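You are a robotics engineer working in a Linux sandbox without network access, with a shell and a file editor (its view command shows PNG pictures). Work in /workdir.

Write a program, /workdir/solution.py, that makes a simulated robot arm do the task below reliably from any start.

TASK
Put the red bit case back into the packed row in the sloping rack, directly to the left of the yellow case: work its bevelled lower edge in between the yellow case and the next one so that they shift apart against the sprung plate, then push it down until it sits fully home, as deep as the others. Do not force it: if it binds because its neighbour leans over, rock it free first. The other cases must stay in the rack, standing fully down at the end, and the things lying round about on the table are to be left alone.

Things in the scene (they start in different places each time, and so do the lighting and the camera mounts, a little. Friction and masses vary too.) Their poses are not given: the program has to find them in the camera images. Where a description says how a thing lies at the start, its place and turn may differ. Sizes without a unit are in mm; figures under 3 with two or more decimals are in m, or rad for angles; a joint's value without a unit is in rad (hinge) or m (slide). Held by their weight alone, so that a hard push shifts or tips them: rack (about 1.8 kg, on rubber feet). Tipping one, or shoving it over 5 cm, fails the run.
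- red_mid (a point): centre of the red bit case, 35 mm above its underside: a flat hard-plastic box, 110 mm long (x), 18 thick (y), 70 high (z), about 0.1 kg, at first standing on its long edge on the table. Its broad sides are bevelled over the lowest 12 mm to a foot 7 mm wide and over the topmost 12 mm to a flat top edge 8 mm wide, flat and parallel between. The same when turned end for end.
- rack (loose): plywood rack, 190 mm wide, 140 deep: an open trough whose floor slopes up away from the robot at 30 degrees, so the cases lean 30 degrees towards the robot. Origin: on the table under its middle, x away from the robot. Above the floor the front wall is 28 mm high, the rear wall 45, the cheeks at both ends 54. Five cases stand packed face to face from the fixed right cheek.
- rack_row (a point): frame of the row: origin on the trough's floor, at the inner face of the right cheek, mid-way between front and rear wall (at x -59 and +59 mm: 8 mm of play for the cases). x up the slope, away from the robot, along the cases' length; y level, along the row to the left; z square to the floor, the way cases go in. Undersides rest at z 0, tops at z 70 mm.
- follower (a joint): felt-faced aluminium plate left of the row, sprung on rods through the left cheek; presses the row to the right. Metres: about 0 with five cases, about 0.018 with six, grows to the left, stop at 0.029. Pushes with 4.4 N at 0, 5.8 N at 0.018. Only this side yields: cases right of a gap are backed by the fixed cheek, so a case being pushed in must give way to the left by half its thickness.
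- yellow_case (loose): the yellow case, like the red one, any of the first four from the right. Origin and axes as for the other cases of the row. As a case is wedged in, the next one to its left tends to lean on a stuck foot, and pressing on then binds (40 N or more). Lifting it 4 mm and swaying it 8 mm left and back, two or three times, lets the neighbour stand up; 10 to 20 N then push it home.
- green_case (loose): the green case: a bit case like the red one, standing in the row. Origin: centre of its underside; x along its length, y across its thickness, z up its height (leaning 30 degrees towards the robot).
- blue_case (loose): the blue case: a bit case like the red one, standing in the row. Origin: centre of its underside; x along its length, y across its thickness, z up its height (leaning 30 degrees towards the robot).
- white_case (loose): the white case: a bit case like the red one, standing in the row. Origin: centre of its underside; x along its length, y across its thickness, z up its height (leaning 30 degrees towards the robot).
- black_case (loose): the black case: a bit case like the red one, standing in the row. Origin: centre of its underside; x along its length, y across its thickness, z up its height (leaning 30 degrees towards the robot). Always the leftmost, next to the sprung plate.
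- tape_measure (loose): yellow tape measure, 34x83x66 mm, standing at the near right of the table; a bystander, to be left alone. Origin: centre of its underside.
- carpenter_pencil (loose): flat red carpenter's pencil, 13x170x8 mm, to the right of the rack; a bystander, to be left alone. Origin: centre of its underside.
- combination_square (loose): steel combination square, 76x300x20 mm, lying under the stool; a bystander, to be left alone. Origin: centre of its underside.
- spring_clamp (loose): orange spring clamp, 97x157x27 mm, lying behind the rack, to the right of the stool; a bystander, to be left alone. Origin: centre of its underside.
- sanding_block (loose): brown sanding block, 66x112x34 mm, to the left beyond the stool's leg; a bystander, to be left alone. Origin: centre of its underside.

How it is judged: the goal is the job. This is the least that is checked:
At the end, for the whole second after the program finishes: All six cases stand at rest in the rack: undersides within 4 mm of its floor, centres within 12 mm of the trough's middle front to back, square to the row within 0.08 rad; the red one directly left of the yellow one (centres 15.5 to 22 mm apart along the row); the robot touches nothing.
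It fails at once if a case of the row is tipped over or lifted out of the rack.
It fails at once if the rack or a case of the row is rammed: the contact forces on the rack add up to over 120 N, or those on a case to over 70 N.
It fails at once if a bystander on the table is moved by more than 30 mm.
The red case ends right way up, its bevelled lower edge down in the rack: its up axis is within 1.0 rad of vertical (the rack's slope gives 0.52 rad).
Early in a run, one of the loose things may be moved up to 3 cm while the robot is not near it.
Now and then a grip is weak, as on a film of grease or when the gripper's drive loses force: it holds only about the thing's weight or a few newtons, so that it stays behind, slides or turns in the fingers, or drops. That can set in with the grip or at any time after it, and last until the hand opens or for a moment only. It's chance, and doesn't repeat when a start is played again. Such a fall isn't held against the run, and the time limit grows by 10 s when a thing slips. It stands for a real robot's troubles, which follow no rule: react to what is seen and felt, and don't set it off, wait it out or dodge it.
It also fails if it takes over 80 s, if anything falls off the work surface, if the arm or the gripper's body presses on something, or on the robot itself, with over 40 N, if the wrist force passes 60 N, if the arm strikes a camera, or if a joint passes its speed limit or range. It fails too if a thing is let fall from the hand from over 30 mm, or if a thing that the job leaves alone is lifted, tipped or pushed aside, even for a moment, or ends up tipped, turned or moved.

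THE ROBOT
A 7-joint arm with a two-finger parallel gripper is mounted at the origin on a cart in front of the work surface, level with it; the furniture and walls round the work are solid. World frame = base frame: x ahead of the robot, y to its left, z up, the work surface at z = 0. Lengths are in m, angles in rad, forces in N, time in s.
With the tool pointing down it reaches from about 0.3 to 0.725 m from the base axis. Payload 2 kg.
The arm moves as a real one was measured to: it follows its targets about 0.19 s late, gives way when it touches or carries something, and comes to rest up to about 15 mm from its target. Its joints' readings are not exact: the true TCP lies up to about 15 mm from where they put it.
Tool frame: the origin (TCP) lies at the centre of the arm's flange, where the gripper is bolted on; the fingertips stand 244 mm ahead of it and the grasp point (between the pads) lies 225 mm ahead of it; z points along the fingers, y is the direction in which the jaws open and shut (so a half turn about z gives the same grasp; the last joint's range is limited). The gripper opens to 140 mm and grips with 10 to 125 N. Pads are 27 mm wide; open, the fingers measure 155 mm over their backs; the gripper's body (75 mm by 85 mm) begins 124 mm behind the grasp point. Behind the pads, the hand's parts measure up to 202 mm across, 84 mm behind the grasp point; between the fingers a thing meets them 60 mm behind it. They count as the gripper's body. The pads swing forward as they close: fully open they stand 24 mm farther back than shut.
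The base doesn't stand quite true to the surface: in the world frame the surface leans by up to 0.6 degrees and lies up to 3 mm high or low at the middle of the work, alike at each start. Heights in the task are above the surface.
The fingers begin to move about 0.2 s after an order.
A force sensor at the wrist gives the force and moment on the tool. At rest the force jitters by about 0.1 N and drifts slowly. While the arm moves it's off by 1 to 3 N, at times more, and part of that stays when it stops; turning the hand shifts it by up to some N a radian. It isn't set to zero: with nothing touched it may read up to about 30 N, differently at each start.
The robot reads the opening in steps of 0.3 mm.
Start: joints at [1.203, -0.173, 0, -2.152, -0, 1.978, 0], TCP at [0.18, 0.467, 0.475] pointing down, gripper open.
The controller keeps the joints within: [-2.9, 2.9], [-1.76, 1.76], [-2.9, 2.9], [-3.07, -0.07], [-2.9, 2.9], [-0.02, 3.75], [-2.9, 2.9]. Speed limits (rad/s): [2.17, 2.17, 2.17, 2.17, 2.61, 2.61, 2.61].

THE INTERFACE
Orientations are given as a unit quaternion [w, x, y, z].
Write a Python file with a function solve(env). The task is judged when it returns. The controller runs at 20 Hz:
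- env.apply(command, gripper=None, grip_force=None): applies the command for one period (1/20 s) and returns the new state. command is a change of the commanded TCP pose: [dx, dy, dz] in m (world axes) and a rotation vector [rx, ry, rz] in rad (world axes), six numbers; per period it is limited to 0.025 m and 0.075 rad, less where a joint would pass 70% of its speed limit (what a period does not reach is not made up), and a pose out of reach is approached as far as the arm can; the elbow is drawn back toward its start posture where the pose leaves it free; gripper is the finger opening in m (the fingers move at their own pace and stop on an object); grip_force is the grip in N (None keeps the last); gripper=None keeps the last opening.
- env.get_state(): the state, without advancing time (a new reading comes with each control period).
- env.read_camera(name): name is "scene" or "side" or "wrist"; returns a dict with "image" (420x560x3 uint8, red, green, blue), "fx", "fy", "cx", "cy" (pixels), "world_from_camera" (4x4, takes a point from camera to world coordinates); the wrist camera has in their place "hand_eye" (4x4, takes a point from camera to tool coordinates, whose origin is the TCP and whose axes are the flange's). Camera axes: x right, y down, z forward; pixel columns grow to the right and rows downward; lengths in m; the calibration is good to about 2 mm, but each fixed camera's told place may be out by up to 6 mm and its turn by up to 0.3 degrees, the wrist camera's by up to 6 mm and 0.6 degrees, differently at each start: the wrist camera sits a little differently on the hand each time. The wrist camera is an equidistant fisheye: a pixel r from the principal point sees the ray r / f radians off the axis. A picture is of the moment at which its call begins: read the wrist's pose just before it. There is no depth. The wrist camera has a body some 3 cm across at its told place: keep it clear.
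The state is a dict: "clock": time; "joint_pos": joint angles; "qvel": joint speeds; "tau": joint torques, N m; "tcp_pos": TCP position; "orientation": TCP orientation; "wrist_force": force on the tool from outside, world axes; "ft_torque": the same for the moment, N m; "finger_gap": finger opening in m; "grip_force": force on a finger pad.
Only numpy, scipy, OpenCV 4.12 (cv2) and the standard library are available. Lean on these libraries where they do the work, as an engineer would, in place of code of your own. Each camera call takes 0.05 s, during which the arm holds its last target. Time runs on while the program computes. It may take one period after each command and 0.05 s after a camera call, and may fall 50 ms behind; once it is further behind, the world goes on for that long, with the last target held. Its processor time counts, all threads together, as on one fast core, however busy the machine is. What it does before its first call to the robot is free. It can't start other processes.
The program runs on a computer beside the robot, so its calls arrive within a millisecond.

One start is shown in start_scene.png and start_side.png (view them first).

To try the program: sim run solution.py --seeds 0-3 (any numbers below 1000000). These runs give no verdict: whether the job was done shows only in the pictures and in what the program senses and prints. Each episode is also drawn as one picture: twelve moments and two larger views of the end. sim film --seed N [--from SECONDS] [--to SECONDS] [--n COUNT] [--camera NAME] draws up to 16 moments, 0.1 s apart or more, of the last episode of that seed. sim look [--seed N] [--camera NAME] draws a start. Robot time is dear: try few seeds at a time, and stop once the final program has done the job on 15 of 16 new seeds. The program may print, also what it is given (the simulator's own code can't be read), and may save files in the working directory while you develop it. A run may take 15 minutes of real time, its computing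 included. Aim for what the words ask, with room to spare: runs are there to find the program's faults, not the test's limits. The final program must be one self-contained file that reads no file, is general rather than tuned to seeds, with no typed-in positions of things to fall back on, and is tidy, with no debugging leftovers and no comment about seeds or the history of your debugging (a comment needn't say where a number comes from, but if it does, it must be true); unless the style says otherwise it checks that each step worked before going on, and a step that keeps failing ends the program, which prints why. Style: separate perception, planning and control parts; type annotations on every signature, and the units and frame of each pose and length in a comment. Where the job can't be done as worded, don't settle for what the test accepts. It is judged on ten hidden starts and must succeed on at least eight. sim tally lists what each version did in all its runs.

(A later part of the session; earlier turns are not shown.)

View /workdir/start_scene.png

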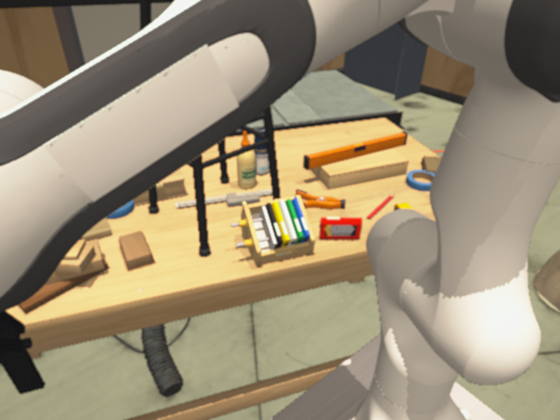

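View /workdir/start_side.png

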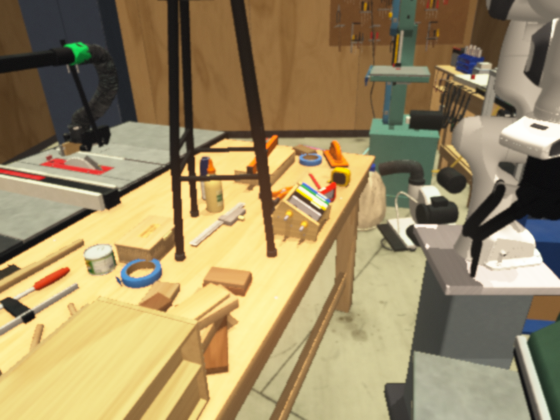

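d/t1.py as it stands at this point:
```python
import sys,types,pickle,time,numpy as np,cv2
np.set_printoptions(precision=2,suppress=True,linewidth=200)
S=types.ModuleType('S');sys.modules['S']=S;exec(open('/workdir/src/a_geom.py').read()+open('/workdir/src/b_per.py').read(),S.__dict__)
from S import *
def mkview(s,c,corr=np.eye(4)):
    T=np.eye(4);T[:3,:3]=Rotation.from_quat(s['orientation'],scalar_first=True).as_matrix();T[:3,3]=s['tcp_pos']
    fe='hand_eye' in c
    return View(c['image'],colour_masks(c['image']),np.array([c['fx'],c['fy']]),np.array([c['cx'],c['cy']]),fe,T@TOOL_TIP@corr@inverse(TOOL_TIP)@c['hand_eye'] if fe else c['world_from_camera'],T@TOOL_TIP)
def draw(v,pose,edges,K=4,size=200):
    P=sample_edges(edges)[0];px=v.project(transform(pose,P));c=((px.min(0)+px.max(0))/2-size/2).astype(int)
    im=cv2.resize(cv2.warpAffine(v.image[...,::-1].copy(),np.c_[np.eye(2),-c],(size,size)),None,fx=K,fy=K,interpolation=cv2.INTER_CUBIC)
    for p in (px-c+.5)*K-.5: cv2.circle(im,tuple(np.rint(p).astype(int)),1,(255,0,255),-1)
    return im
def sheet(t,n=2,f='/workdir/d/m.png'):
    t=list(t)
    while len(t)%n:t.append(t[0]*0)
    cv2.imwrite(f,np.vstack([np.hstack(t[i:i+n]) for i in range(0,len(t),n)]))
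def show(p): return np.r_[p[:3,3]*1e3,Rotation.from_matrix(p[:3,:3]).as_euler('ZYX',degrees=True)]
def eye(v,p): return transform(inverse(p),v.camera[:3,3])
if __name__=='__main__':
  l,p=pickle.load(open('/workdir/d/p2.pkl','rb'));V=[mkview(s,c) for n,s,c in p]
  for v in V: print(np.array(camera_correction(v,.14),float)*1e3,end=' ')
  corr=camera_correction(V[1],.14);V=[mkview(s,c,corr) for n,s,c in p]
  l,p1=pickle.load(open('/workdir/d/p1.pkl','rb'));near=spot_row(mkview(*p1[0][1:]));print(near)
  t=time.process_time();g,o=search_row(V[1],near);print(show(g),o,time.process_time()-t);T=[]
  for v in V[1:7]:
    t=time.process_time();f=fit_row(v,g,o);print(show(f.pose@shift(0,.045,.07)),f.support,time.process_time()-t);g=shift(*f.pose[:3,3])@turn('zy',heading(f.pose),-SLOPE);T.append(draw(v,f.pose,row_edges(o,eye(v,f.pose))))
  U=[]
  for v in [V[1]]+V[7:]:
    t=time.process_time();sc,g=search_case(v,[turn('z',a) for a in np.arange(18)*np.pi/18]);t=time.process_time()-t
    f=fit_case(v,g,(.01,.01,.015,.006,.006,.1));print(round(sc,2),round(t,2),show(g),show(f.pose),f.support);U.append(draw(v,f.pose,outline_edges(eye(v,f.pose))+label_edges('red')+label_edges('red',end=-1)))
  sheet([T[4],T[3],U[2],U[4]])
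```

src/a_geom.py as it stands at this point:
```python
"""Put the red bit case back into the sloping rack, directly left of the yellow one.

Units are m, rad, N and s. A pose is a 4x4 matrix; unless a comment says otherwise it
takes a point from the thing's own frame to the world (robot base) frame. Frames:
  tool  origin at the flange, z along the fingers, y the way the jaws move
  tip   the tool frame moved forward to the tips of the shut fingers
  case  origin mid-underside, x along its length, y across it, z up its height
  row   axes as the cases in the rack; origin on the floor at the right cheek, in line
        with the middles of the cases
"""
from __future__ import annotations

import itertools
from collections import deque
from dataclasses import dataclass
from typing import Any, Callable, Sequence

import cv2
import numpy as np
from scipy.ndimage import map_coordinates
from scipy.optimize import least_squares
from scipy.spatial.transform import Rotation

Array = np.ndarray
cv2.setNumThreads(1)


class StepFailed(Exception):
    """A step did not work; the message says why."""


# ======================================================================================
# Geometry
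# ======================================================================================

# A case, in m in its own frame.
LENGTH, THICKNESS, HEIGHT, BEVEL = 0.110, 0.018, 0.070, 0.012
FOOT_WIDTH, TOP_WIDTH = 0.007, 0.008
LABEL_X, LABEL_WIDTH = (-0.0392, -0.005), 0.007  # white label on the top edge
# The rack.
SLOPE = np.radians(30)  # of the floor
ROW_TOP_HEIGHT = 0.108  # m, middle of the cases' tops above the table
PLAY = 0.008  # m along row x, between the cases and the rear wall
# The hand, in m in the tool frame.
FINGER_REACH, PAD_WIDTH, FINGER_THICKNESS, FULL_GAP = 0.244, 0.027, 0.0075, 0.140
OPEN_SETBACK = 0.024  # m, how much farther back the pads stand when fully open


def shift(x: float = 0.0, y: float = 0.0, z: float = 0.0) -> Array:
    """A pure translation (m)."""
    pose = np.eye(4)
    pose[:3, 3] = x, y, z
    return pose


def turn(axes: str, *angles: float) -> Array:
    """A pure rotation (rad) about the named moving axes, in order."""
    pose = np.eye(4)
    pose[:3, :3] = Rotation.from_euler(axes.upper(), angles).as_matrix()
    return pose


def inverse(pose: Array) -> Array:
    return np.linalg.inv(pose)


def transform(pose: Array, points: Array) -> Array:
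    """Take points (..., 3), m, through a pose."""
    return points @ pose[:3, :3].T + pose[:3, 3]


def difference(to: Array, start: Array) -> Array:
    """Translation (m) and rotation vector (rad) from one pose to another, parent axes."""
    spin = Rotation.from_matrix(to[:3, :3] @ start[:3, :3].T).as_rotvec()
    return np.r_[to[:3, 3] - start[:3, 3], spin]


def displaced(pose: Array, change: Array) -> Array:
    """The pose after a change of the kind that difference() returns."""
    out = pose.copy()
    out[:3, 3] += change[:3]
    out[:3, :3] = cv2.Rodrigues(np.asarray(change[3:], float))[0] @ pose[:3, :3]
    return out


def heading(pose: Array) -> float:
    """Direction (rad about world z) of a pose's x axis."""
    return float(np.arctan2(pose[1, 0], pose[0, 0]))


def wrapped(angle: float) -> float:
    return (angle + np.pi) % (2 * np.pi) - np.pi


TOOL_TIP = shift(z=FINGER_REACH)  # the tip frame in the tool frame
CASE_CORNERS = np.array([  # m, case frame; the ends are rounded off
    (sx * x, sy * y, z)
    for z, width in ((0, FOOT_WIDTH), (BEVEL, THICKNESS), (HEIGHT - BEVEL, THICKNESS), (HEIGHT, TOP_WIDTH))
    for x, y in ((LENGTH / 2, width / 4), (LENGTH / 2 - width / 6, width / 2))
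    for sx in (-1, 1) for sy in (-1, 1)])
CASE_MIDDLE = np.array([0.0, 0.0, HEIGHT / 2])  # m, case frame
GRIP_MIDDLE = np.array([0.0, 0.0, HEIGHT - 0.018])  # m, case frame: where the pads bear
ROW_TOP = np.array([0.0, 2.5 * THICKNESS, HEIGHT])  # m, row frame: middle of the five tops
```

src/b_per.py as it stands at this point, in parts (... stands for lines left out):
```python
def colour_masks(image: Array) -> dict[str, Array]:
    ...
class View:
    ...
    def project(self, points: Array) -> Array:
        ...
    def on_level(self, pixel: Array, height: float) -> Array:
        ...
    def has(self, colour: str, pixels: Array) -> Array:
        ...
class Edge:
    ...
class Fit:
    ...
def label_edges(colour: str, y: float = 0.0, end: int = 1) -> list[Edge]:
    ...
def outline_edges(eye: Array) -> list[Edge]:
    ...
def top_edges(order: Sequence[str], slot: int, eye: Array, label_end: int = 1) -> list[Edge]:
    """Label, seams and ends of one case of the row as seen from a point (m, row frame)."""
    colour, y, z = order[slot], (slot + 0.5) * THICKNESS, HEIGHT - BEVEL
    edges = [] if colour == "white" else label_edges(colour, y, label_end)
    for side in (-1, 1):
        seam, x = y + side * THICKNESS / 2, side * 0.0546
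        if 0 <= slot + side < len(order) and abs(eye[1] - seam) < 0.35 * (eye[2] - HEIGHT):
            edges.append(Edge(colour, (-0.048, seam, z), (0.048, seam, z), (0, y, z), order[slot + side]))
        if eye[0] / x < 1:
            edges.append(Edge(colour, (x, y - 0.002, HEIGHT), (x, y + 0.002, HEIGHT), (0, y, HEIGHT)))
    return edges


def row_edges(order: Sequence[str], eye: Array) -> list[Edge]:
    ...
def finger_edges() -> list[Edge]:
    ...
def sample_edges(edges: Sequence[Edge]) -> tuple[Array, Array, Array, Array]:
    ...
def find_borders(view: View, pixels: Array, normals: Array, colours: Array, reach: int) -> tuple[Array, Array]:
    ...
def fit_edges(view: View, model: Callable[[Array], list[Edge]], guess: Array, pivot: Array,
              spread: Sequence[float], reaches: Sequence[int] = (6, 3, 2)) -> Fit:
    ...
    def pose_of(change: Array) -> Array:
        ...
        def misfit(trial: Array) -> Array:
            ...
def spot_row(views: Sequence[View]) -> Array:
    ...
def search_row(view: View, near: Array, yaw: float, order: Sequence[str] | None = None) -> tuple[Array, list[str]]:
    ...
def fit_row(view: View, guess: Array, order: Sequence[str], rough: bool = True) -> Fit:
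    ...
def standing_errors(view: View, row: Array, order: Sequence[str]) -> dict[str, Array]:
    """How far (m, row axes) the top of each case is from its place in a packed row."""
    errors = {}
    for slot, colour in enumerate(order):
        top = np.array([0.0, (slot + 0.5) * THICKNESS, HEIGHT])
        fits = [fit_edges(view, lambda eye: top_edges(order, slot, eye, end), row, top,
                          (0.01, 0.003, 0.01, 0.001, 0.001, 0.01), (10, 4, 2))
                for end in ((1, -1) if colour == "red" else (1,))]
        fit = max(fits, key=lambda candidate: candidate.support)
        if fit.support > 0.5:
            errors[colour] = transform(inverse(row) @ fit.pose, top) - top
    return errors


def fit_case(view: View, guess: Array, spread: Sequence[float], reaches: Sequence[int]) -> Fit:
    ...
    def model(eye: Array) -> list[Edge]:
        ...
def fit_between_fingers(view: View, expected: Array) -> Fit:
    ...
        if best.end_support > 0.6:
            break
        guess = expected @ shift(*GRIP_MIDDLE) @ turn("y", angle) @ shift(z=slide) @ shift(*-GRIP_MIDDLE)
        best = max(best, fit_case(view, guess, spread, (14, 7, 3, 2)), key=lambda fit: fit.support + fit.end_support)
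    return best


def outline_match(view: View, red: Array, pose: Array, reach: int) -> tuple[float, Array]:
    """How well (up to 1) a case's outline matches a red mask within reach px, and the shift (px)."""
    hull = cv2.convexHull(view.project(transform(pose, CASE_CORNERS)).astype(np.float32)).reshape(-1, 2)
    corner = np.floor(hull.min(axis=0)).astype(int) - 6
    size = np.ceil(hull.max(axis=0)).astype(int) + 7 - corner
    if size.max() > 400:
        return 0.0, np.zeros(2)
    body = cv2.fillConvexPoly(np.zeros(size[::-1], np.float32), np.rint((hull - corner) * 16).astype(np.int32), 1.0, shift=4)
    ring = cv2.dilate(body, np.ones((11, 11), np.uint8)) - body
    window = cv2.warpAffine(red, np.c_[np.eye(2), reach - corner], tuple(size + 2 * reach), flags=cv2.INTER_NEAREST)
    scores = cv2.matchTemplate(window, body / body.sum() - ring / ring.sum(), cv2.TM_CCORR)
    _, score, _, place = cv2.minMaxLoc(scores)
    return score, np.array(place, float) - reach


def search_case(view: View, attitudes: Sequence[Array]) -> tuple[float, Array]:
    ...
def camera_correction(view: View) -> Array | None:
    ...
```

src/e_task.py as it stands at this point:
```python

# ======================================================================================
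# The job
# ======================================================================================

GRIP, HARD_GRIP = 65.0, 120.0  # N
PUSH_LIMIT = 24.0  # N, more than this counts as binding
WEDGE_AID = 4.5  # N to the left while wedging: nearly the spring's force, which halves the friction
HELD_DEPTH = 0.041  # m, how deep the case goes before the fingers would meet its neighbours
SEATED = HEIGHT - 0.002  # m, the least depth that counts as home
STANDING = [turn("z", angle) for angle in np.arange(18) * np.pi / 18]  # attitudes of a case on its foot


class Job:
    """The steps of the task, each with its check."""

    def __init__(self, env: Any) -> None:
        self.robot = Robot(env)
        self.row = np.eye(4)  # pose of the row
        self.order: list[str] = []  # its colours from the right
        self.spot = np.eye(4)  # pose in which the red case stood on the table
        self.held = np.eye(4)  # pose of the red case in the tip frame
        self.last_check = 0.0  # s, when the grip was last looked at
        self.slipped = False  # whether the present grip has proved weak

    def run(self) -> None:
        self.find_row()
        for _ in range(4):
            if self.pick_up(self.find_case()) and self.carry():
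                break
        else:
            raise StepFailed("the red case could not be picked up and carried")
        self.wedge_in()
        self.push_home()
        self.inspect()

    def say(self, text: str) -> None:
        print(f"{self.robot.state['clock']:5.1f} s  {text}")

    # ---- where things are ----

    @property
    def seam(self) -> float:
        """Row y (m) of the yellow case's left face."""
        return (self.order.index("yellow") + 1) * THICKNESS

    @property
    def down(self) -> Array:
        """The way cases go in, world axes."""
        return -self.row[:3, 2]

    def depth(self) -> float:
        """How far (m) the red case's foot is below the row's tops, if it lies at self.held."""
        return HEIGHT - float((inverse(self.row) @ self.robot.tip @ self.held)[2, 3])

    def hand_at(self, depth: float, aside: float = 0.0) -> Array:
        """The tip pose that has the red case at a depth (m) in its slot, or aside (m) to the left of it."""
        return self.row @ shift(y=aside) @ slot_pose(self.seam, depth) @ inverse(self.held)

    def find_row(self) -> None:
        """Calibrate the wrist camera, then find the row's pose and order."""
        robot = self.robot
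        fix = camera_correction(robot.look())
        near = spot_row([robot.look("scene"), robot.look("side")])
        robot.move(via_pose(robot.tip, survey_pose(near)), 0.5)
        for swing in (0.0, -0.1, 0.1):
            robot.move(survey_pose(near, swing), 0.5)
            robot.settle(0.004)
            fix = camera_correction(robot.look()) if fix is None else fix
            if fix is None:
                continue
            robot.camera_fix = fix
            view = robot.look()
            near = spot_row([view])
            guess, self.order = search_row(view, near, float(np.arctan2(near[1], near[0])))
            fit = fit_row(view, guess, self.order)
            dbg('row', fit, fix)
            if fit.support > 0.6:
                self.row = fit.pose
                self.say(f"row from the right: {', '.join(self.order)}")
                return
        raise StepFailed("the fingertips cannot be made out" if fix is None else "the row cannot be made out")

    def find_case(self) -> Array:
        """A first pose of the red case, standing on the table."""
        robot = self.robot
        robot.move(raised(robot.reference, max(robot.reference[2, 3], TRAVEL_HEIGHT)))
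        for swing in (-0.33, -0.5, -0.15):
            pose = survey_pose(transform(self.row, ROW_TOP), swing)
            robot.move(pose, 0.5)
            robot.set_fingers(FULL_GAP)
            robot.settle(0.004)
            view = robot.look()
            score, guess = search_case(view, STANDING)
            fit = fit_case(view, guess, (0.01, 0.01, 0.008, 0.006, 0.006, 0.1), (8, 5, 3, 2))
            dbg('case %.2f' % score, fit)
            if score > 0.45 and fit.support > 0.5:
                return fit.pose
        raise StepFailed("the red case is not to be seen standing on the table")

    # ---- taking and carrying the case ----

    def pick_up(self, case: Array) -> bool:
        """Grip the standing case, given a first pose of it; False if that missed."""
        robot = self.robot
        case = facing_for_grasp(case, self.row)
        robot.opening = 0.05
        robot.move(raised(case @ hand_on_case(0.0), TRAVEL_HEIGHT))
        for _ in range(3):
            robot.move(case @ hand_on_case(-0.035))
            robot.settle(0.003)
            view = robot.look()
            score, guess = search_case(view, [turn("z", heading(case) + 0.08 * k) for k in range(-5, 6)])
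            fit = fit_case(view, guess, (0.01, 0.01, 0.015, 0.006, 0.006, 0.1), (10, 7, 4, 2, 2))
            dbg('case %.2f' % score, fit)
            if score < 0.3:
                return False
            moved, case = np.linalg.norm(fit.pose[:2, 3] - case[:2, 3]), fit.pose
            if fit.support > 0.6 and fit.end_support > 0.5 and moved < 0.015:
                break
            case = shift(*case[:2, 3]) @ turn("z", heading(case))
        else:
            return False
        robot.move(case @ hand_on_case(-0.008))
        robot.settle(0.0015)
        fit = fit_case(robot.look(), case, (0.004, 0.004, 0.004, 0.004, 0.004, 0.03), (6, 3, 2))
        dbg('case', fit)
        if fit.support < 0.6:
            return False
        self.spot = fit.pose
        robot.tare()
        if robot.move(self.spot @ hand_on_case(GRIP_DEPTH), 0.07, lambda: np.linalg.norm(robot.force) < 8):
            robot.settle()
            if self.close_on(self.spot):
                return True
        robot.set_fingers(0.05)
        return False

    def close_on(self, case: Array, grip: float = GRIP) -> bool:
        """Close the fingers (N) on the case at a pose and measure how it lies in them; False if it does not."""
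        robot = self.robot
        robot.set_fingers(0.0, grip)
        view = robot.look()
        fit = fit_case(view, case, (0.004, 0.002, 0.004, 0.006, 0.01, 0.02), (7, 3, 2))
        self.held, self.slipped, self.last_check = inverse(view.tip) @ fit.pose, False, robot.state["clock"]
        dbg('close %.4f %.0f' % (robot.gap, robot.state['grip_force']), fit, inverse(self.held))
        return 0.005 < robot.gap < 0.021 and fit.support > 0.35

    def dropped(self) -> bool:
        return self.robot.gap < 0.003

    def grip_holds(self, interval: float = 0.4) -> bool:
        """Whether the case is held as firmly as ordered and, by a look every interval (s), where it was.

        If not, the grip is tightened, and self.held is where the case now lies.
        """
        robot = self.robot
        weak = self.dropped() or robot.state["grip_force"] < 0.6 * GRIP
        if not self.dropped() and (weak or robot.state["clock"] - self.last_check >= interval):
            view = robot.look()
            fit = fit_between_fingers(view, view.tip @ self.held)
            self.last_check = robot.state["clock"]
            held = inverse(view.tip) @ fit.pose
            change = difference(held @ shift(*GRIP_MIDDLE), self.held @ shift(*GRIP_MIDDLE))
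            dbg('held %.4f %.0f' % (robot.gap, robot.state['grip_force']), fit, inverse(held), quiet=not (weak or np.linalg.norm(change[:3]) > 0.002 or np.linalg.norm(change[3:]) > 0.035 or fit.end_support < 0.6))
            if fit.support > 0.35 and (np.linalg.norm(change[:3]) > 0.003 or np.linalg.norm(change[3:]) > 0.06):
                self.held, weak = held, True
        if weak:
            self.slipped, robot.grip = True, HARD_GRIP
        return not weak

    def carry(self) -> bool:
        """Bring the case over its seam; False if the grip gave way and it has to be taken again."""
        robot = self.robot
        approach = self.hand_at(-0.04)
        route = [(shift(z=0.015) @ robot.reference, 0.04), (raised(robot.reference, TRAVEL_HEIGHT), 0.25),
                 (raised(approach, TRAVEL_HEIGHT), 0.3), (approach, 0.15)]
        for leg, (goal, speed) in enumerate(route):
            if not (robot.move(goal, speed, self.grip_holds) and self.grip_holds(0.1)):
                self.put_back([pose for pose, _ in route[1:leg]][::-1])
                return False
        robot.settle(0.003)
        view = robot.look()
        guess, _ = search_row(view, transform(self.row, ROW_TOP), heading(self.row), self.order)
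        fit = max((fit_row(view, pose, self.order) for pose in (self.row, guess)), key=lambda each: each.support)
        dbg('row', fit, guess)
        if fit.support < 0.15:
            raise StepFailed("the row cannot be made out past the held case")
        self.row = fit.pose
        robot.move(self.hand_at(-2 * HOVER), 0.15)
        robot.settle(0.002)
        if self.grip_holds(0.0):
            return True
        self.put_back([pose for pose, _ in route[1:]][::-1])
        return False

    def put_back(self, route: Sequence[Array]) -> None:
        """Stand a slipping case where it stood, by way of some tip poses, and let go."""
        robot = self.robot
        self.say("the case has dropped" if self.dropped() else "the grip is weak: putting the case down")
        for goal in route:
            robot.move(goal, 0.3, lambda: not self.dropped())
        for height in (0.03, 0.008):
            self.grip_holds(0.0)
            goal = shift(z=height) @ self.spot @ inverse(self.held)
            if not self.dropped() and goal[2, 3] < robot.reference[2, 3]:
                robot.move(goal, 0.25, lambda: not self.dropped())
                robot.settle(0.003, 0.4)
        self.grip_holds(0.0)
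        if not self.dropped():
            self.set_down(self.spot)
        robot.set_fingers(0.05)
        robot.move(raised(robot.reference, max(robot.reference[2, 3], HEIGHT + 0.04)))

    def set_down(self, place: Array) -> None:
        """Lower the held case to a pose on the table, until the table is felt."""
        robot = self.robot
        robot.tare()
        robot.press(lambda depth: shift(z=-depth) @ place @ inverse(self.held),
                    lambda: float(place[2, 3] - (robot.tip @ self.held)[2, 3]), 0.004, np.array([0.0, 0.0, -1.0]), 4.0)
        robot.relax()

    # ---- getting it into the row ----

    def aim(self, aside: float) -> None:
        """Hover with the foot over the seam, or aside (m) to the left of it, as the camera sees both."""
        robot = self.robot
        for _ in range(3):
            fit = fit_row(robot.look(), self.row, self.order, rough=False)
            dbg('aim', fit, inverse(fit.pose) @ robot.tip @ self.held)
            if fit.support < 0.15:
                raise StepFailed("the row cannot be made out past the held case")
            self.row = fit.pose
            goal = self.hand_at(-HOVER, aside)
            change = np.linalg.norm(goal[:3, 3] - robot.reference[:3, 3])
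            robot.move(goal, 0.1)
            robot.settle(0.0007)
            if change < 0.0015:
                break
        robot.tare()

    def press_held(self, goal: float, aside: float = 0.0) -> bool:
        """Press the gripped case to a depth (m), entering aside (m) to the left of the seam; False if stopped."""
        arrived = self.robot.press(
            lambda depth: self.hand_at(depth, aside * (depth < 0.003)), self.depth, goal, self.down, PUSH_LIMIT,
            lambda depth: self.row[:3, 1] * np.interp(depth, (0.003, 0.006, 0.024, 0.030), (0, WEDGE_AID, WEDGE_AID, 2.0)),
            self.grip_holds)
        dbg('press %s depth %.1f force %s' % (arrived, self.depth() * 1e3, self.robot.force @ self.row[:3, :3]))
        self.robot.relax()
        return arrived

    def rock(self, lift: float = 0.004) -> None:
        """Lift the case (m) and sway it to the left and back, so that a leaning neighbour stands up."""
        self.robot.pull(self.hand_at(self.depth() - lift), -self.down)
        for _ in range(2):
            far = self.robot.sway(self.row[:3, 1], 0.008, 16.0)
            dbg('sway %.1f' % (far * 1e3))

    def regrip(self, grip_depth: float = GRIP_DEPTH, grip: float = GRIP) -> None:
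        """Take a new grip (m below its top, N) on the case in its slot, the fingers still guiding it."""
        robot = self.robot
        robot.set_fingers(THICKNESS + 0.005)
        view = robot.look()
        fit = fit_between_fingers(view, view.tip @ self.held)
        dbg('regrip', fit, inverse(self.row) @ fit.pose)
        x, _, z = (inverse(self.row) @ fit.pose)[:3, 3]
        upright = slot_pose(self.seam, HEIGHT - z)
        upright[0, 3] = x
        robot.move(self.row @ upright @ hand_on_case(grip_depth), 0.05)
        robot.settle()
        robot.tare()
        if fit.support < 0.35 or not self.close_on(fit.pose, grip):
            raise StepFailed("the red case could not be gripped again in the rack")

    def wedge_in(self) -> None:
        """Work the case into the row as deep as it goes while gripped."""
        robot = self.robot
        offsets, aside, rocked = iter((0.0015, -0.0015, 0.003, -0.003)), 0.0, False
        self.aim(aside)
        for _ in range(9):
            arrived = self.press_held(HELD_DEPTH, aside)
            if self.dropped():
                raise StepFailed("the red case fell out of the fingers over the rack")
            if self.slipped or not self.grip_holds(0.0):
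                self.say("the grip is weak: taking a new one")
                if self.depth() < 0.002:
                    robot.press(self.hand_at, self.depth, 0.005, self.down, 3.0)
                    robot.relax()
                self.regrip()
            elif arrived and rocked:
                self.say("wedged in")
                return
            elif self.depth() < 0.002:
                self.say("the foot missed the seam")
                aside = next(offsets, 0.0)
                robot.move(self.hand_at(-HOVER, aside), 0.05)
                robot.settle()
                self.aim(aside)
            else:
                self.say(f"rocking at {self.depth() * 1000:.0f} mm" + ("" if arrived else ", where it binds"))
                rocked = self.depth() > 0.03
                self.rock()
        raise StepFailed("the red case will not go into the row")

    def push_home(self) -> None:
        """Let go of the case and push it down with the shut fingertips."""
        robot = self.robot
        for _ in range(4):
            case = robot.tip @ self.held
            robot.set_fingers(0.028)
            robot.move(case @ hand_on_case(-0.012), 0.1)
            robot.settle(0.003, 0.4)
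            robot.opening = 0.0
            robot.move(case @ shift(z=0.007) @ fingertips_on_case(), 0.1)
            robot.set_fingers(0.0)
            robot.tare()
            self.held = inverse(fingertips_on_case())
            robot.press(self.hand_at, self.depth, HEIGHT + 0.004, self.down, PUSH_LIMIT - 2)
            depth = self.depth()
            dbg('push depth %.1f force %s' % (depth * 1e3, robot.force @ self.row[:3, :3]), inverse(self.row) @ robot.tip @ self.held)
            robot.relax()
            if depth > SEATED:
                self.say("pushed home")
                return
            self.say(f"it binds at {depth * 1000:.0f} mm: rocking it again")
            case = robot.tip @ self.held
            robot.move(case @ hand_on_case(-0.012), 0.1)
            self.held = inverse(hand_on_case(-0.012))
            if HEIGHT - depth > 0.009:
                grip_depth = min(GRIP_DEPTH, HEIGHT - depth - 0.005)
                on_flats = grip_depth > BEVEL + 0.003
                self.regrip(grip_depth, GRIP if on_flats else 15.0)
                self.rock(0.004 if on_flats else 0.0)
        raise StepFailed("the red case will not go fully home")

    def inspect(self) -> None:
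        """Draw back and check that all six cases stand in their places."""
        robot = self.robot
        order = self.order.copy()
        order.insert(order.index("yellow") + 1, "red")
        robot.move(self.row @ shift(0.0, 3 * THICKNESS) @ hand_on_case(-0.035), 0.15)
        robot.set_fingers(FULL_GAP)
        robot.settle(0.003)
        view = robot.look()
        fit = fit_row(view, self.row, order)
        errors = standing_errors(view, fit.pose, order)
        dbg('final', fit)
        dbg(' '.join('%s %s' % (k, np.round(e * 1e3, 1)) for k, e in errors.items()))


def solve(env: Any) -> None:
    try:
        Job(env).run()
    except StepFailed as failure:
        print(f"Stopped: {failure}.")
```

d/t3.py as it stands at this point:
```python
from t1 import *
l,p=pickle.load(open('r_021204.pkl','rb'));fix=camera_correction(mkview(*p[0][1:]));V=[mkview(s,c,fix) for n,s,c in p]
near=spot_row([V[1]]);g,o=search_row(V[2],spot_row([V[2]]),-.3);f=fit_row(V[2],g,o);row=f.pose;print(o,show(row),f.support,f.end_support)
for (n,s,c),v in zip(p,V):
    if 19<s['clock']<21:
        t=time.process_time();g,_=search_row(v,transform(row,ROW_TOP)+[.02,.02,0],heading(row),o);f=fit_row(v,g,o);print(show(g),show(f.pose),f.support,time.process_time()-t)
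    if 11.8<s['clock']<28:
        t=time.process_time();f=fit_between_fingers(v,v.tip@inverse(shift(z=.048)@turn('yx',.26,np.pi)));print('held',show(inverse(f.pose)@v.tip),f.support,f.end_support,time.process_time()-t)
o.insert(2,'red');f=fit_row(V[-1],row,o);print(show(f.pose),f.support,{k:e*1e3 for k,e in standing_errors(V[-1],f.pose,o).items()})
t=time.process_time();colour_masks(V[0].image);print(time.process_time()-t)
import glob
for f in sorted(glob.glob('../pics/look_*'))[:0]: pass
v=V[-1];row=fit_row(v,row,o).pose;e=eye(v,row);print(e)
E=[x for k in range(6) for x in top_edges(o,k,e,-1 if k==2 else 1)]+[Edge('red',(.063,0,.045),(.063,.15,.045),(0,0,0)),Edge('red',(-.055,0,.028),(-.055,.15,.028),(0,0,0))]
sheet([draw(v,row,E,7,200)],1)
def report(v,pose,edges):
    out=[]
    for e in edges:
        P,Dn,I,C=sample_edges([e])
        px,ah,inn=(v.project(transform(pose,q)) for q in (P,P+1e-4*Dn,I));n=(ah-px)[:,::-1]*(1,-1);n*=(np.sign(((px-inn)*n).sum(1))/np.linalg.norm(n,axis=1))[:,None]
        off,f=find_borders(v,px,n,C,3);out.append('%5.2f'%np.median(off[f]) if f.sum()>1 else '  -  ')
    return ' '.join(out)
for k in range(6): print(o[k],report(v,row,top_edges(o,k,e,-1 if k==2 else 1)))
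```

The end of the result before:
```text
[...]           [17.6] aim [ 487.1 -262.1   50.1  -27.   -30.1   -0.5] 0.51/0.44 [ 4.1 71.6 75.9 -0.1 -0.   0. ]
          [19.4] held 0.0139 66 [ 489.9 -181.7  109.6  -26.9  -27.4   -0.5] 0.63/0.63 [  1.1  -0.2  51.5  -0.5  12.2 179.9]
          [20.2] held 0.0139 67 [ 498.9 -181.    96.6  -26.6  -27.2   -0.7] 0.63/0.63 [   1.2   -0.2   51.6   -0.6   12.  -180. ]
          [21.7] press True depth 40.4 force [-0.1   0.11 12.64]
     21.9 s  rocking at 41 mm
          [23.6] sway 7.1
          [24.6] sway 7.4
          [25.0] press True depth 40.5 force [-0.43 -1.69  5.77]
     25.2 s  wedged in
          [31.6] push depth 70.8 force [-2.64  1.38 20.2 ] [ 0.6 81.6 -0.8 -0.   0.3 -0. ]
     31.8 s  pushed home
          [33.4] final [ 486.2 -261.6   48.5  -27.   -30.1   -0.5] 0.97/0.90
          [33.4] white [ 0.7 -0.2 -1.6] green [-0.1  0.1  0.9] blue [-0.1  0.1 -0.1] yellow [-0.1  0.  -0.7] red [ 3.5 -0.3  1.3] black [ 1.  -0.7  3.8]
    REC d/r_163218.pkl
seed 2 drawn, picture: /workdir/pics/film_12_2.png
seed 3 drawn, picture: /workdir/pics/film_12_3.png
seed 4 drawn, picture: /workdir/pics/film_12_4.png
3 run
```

```bash
cd /workdir/d; cat >> t1.py <<'E'
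def report(v,pose,edges):
    out=[]
    for e in edges:
        if np.linalg.norm(np.subtract(e.end,e.start))<=.003: continue
        P,Dn,I,C=sample_edges([e])
        px,ah,inn=(v.project(transform(pose,q)) for q in (P,P+1e-4*Dn,I));n=(ah-px)[:,::-1]*(1,-1);n*=(np.sign(((px-inn)*n).sum(1))/np.linalg.norm(n,axis=1))[:,None]
        off,f=find_borders(v,px,n,C,3);out.append('%5.2f(%d)'%(np.median(off[f]),f.sum()) if f.sum()>0 else '  -  ')
    return ' '.join(out)
def load(f):
    l,p=pickle.load(open(f,'rb'));fix=camera_correction(mkview(*p[0][1:]));V=[mkview(s,c,fix) for n,s,c in p]
    for v,(n,s,c) in zip(V,p): v.t=s['clock'];v.s=s
    return l,V
E
cat > t4.py <<'E'
from t1 import *
T=[]
for f,ts,z in (('r_163218.pkl',(10.8,13,14.8,16.9),.0497),('r_065939.pkl',(11.7,13.2),.0481)):
  l,V=load(f)
  for t in ts:
    v=min(V,key=lambda v:abs(v.t-t));g=v.tip@inverse(shift(.0003,z=z)@turn('yx',.26,np.pi));f=fit_between_fingers(v,g);e=eye(v,g)
    print(v.t,show(inverse(f.pose)@v.tip),f.support,f.end_support,e*1e3);print('   ',report(v,g,label_edges('red')+label_edges('red',end=-1)),'|',report(v,g,outline_edges(e)))
    T.append(draw(v,g,outline_edges(e)+label_edges('red')+label_edges('red',end=-1),7,210)[:,560:900])
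sheet(T,6)
l,V=load('p2.pkl');g,o=search_row(V[1],spot_row([V[1]]),-.4)
for v in V[1:6]:
    g=fit_row(v,g,o).pose;print({k:e*1e3 for k,e in standing_errors(v,g,o).items()})
E
python3 t4.py
```

View /workdir/d/m.png

```text
10.85 [  0.23  -0.04  49.75  -0.32  15.13 179.87] 0.6818181818181818 0.6935483870967742 [ -8.9  -12.44 287.56]
     0.08(5)  0.14(8)  0.12(5) -0.12(8)   -     -     -     -   | -0.51(13)  0.96(5) -0.02(4)   -     -   -0.67(7)  0.25(11)  0.74(5) -0.72(5) -0.15(5)
13.0 [  0.1   -0.04  49.46  -0.29  15.48 179.85] 0.6818181818181818 0.7258064516129032 [ -8.9  -12.44 287.56]
     0.08(5)  0.12(8)  0.12(5) -0.03(8)   -     -     -     -   | -0.50(12)  0.94(5)  0.33(4)   -     -   -0.31(7)  0.18(11)  0.67(5) -0.68(5) -0.13(5)
14.85 [  0.46  -0.08  49.73  -0.3   14.44 179.92] 0.6454545454545455 0.6290322580645161 [ -8.9  -12.44 287.56]
     0.09(5)  0.09(8)  0.13(5)  0.05(8)   -     -     -     -   | -0.01(10)  1.25(3) -0.56(1)   -     -   -0.15(6)  0.23(11)  0.86(5) -0.59(5)  0.05(5)
16.9 [  0.18  -0.01  48.96  -0.25  15.02 179.92] 0.6363636363636364 0.6451612903225806 [ -8.9  -12.44 287.56]
     0.09(5)  0.10(8)  0.12(5)  0.01(8)   -     -     -     -   |  0.04(7)  1.23(4) -2.09(2)   -     -   -0.12(6)  0.27(11)  0.80(5) -0.67(5)  0.09(5)
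11.6583 [  0.37  -0.08  47.97  -0.15  15.86 179.73] 0.6818181818181818 0.7258064516129032 [-11.91 -12.47 279.32]
      -     -     -     -    0.15(5) -0.06(8) -0.88(5) -0.28(6) | -0.24(10)  0.82(5) -0.56(5)   -     -   -0.71(6) -0.20(11)  0.94(5) -0.39(5)  0.34(5)
13.1583 [ -0.15   0.01  46.5   -0.06  17.32 179.79] 0.6363636363636364 0.6612903225806451 [-11.91 -12.47 279.32]
      -     -     -     -    0.15(5) -0.18(8) -0.64(5) -0.16(6) | -0.10(10)  2.13(5)  2.37(1)   -     -   -0.60(6) -0.19(11)  1.01(5) -0.40(5)  0.37(5)
{'blue': array([-0.6 ,  0.08, -1.86]), 'white': array([ 1.02, -0.25,  0.83]), 'yellow': array([-0.83,  0.64, -3.76]), 'green': array([-0.41,  0.28, -0.97]), 'black': array([ 0.01,  0.05, -0.37])}
{'blue': array([0.01, 0.01, 0.2 ]), 'white': array([ 0.52, -0.01,  0.01]), 'yellow': array([-0.06, -0.01, -0.06]), 'green': array([ 0.08,  0.06, -0.29]), 'black': array([-0.04, -0.05,  0.25])}
{'blue': array([-0.08,  0.01, -0.23]), 'white': array([ 0.22,  0.13, -1.78]), 'yellow': array([ 0.11,  0.12, -1.  ]), 'green': array([-0.07,  0.23, -0.83]), 'black': array([ 0.11, -0.25,  1.1 ])}
{'blue': array([-0.67, -0.  , -1.7 ]), 'white': array([ 1.08, -0.16,  0.96]), 'yellow': array([-0.82,  0.3 , -2.24]), 'green': array([-0.17,  0.12, -0.4 ]), 'black': array([-0.47,  0.4 , -1.4 ])}
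{'blue': array([-0.23,  0.01,  0.64]), 'white': array([ 0.4 ,  0.42, -3.2 ]), 'yellow': array([ 0.06,  0.1 , -0.81]), 'green': array([ 0.03, -0.07,  0.4 ]), 'black': array([0.05, 0.01, 0.11])}
```

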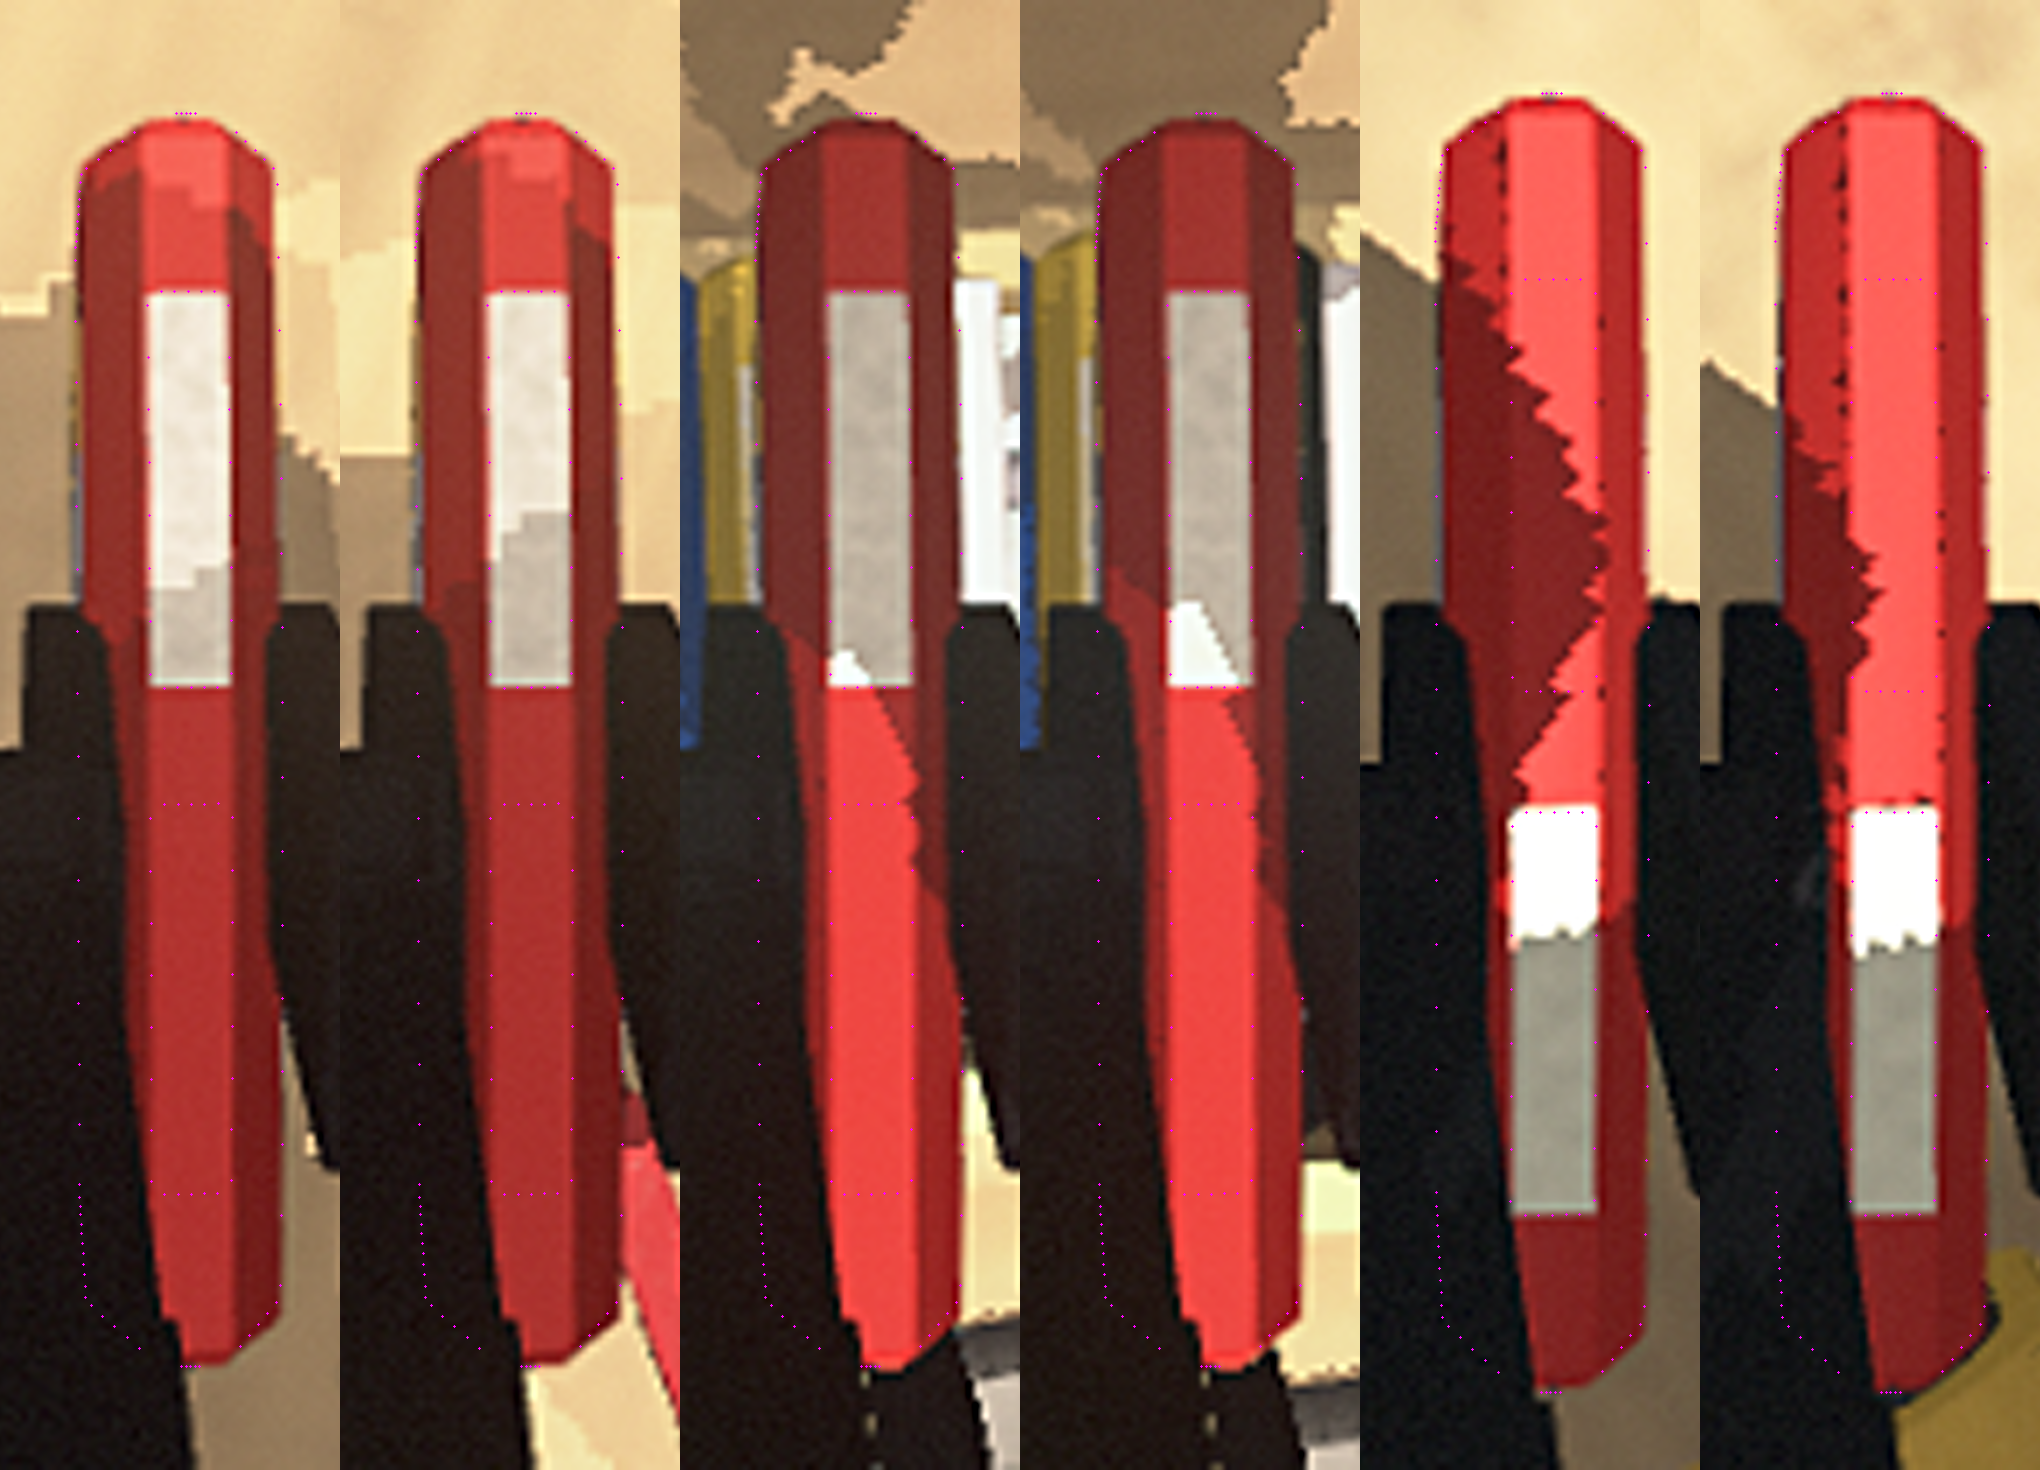

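```bash
cd /workdir; python3 - <<'E'
def edit(f):
    global s,fn
    fn=f;s=open(f).read()
def save(): open(fn,'w').write(s)
def rep(a,b):
    global s
    assert s.count(a)==1,a
    s=s.replace(a,b)
def between(a,b,new):
    global s
    i=s.index(a);j=s.index(b,i) if b else len(s);s=s[:i]+new+s[j:]
edit('src/a_geom.py')
rep("((LENGTH / 2, width / 4), (LENGTH / 2 - width / 6, width / 2))","((SEEN_END, 0.36 * width), (SEEN_END - 0.1 * width, width / 2))")
rep("LABEL_X, LABEL","SEEN_END = LENGTH / 2 - 0.0004  # where its rounded ends appear\nLABEL_X, LABEL")
save()
edit('src/b_per.py')
rep("side * 0.0546","side * SEEN_END")
rep('''    """How far (m, row axes) the top of each case is from its place in a packed row."""''','''    """How far (m, row x and y) the top of each case that can be made out is from its place in a packed row."""''')
rep("(0.01, 0.003, 0.01, 0.001, 0.001, 0.01)","(0.01, 0.003, 0.0003, 0.001, 0.001, 0.01)")
rep("errors[colour] = transform(inverse(row) @ fit.pose, top) - top","errors[colour] = (transform(inverse(row) @ fit.pose, top) - top)[:2]")
rep('''def outline_match''','''def slipped_pose(view: View, expected: Array) -> Array | None:
    """The held case's new pose if it has clearly left the expected one, else None."""
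    still = fit_case(view, expected, (1e-4, 3e-4, 1e-4, 1e-3, 1e-3, 2e-3), (3,))
    if still.end_support > 0.55:
        return None
    free = fit_between_fingers(view, expected)
    change = difference(free.pose @ shift(*GRIP_MIDDLE), expected @ shift(*GRIP_MIDDLE))
    moved = np.linalg.norm(change[:3]) > 0.0025 or np.linalg.norm(change[3:]) > 0.05
    return free.pose if moved and free.support > 0.35 and free.end_support > still.end_support + 0.15 else None


def outline_match''')
save()
edit('src/e_task.py')
between("            fit = fit_between_fingers(view, view.tip @ self.held)\n            self.last","        if weak:",'''            case = slipped_pose(view, view.tip @ self.held)
            self.last_check = robot.state["clock"]
            if case is not None:
                self.held, weak = inverse(view.tip) @ case, True
            dbg('held %.4f %.0f' % (robot.gap, robot.state['grip_force']), inverse(self.held), quiet=not weak)
''')
rep("        self.inspect()\n","        self.feel_row()\n        self.inspect()\n")
between("    def inspect","def solve",'''    def feel_row(self) -> None:
        """Press all six tops, two at a time, and check that they lie as deep as the row should."""
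        robot = self.robot
        self.held = inverse(shift(z=-SPREAD_SETBACK) @ fingertips_on_case())
        robot.move(shift(*-0.008 * self.down) @ robot.reference, 0.1)
        robot.opening = 3 * THICKNESS - FINGER_THICKNESS
        for first in range(3):
            def pose_at(depth: float, y: float = (first + 2) * THICKNESS) -> Array:
                return self.row @ shift(0.0, y, HEIGHT - depth) @ inverse(self.held)

            robot.move(pose_at(HEIGHT - 0.007), 0.15)
            robot.settle(0.0015, 0.8)
            robot.tare()
            robot.press(pose_at, self.depth, HEIGHT + 0.004, self.down, 14.0)
            depth = self.depth()
            dbg('feel %.1f %s' % (depth * 1e3, robot.force @ self.row[:3, :3]))
            robot.move(pose_at(min(depth, HEIGHT) - 0.007), 0.1)
            if depth < SEATED:
                raise StepFailed(f"a case of the row stays {(HEIGHT - depth) * 1000:.0f} mm proud")

    def inspect(self) -> None:
        """Draw back and check that the red case stands next to the yellow one in a packed row."""
        robot = self.robot
        order = self.order.copy()
        order.insert(order.index("yellow") + 1, "red")
        robot.move(self.row @ shift(0.0, 3 * THICKNESS) @ hand_on_case(-0.035), 0.15)
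        robot.set_fingers(FULL_GAP)
        robot.settle(0.003)
        view = robot.look()
        fit = fit_row(view, self.row, order)
        errors = standing_errors(view, fit.pose, order)
        dbg('final', fit)
        dbg(' '.join('%s %s' % (k, np.round(e * 1e3, 1)) for k, e in errors.items()))
        astray = [name for name in order if name in errors and (abs(errors[name]) > (0.010, 0.0025)).any()]
        astray += [name for name in ("red", "yellow") if name not in errors]
        if astray:
            raise StepFailed(f"at the end these cases are not seen in their places: {', '.join(astray)}")
        self.say(f"done; row from the right: {', '.join(order)}")


''')
rep("STANDING = ","SPREAD_SETBACK = 0.002  # m, how much farther back the fingertips stand when they span four cases\nSTANDING = ")
save()
E
cd d; cat > t5.py <<'E'
from t1 import *
import glob
for f in ('r_163218.pkl','r_065939.pkl','r_006747.pkl','r_021204.pkl'):
  l,V=load(f);H=[v for v in V if .012<v.s['finger_gap']<.016];pre=[v for v in V if v.t<H[0].t][-1]
  sc,g=search_case(pre,[turn('z',heading(pre.tip))]);g=fit_case(pre,g,(0.01, 0.01, 0.015, 0.006, 0.006, 0.1), (10, 7, 4, 2, 2)).pose
  v=H[0];h=inverse(v.tip)@fit_case(v,g,(0.004, 0.002, 0.004, 0.006, 0.01, 0.02), (7, 3, 2)).pose
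  print(show(inverse(h)),report(v,v.tip@h,outline_edges(eye(v,v.tip@h))))
  print(np.array([fit_case(v,v.tip@h,(1e-4, 3e-4, 1e-4, 1e-3, 1e-3, 2e-3), (3,)).end_support for v in H]),[slipped_pose(v,v.tip@h) is not None for v in H].count(True))
  G=shift(*GRIP_MIDDLE)
  for n,d in dict(z3=shift(z=.003),z5=shift(z=.005),zm5=shift(z=-.005),z15=shift(z=.015),x3=shift(.003),p4=G@turn('y',.07)@inverse(G),p8=G@turn('y',-.14)@inverse(G),p25=G@turn('y',.43)@inverse(G)).items():
    r=[slipped_pose(v,v.tip@h@d) for v in H[::2]];e=np.array([difference(x,v.tip@h) for x,v in zip(r,H[::2]) if x is not None]).reshape(-1,6)
    print('  ',n,len(e),'/',len(r),(np.linalg.norm(e[:,:3],axis=1).max(initial=0)*1e3).round(1),np.degrees(np.linalg.norm(e[:,3:],axis=1).max(initial=0)).round(1),end=';')
  print()
E
python3 t5.py
```

```text
[  0.12   0.03  49.32  -0.23  15.18 179.9 ] -0.29(14)  0.32(5)  0.22(4)   -     -   -0.85(7)  0.02(11) -0.02(5)  0.04(5)  0.06(5) -0.29(5)
[0.75 0.73 0.75 0.75 0.75 0.75 0.75 0.75 0.69 0.75 0.69 0.67 0.67 0.69 0.69 0.69 0.69 0.7  0.7  0.7  0.7  0.73 0.75 0.75 0.75 0.75 0.73] 0
   z3 0 / 14 0.0 0.0;   z5 14 / 14 0.9 0.8;   zm5 14 / 14 1.3 0.8;   z15 14 / 14 1.1 0.9;   x3 14 / 14 1.0 0.9;   p4 3 / 14 0.4 0.3;   p8 14 / 14 1.2 1.1;   p25 14 / 14 5.3 2.9;
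[  0.34  -0.09  48.    -0.16  15.44 179.66] -0.17(10)  0.31(5)  0.09(4)   -     -   -0.33(6) -0.15(11) -0.11(5)  0.09(5) -0.01(5) -0.22(5)
[0.75 0.75 0.75 0.75 0.66 0.75 0.75 0.73 0.75 0.75 0.75 0.75 0.75 0.73 0.75 0.75 0.75 0.75 0.75 0.73 0.75 0.75 0.72 0.69 0.67 0.67 0.69 0.69 0.69 0.69] 0
   z3 4 / 15 1.0 1.0;   z5 15 / 15 2.1 1.8;   zm5 15 / 15 2.1 1.7;   z15 15 / 15 2.4 1.9;   x3 15 / 15 2.2 1.8;   p4 0 / 15 0.0 0.0;   p8 15 / 15 2.7 2.3;   p25 15 / 15 1.1 0.9;
[  0.3    0.    49.29  -0.28  14.99 179.86] -0.35(10)  0.10(5)  0.00(5)   -     -   -1.00(6)  0.13(11)  0.01(5)  0.04(5)  0.01(5) -0.10(5)
[0.76 0.76 0.76 0.76 0.76 0.72 0.72 0.75 0.76 0.75 0.76 0.75 0.75 0.76 0.76 0.75 0.75 0.76 0.76 0.76 0.76 0.73 0.76 0.76 0.76 0.76 0.76 0.73 0.76 0.76] 0
   z3 0 / 15 0.0 0.0;   z5 14 / 15 0.8 0.6;   zm5 15 / 15 0.9 0.8;   z15 15 / 15 1.0 0.8;   x3 15 / 15 0.8 0.8;   p4 6 / 15 1.1 0.7;   p8 15 / 15 0.8 0.8;   p25 15 / 15 1.8 1.4;
[  -0.1     0.15   48.55    0.15   15.08 -179.89] -0.07(13)  0.29(5) -0.11(5) -0.09(2) -0.29(9) -0.10(5)  0.20(5) -0.04(5)  0.07(5)
[0.93 0.93 0.93 0.91 0.91 0.93 0.93 0.93] 0
   z3 2 / 4 0.7 0.6;   z5 4 / 4 0.7 0.6;   zm5 4 / 4 0.7 0.6;   z15 4 / 4 0.7 0.6;   x3 4 / 4 0.7 0.6;   p4 0 / 4 0.0 0.0;   p8 0 / 4 0.0 0.0;   p25 4 / 4 12.2 15.0;
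```

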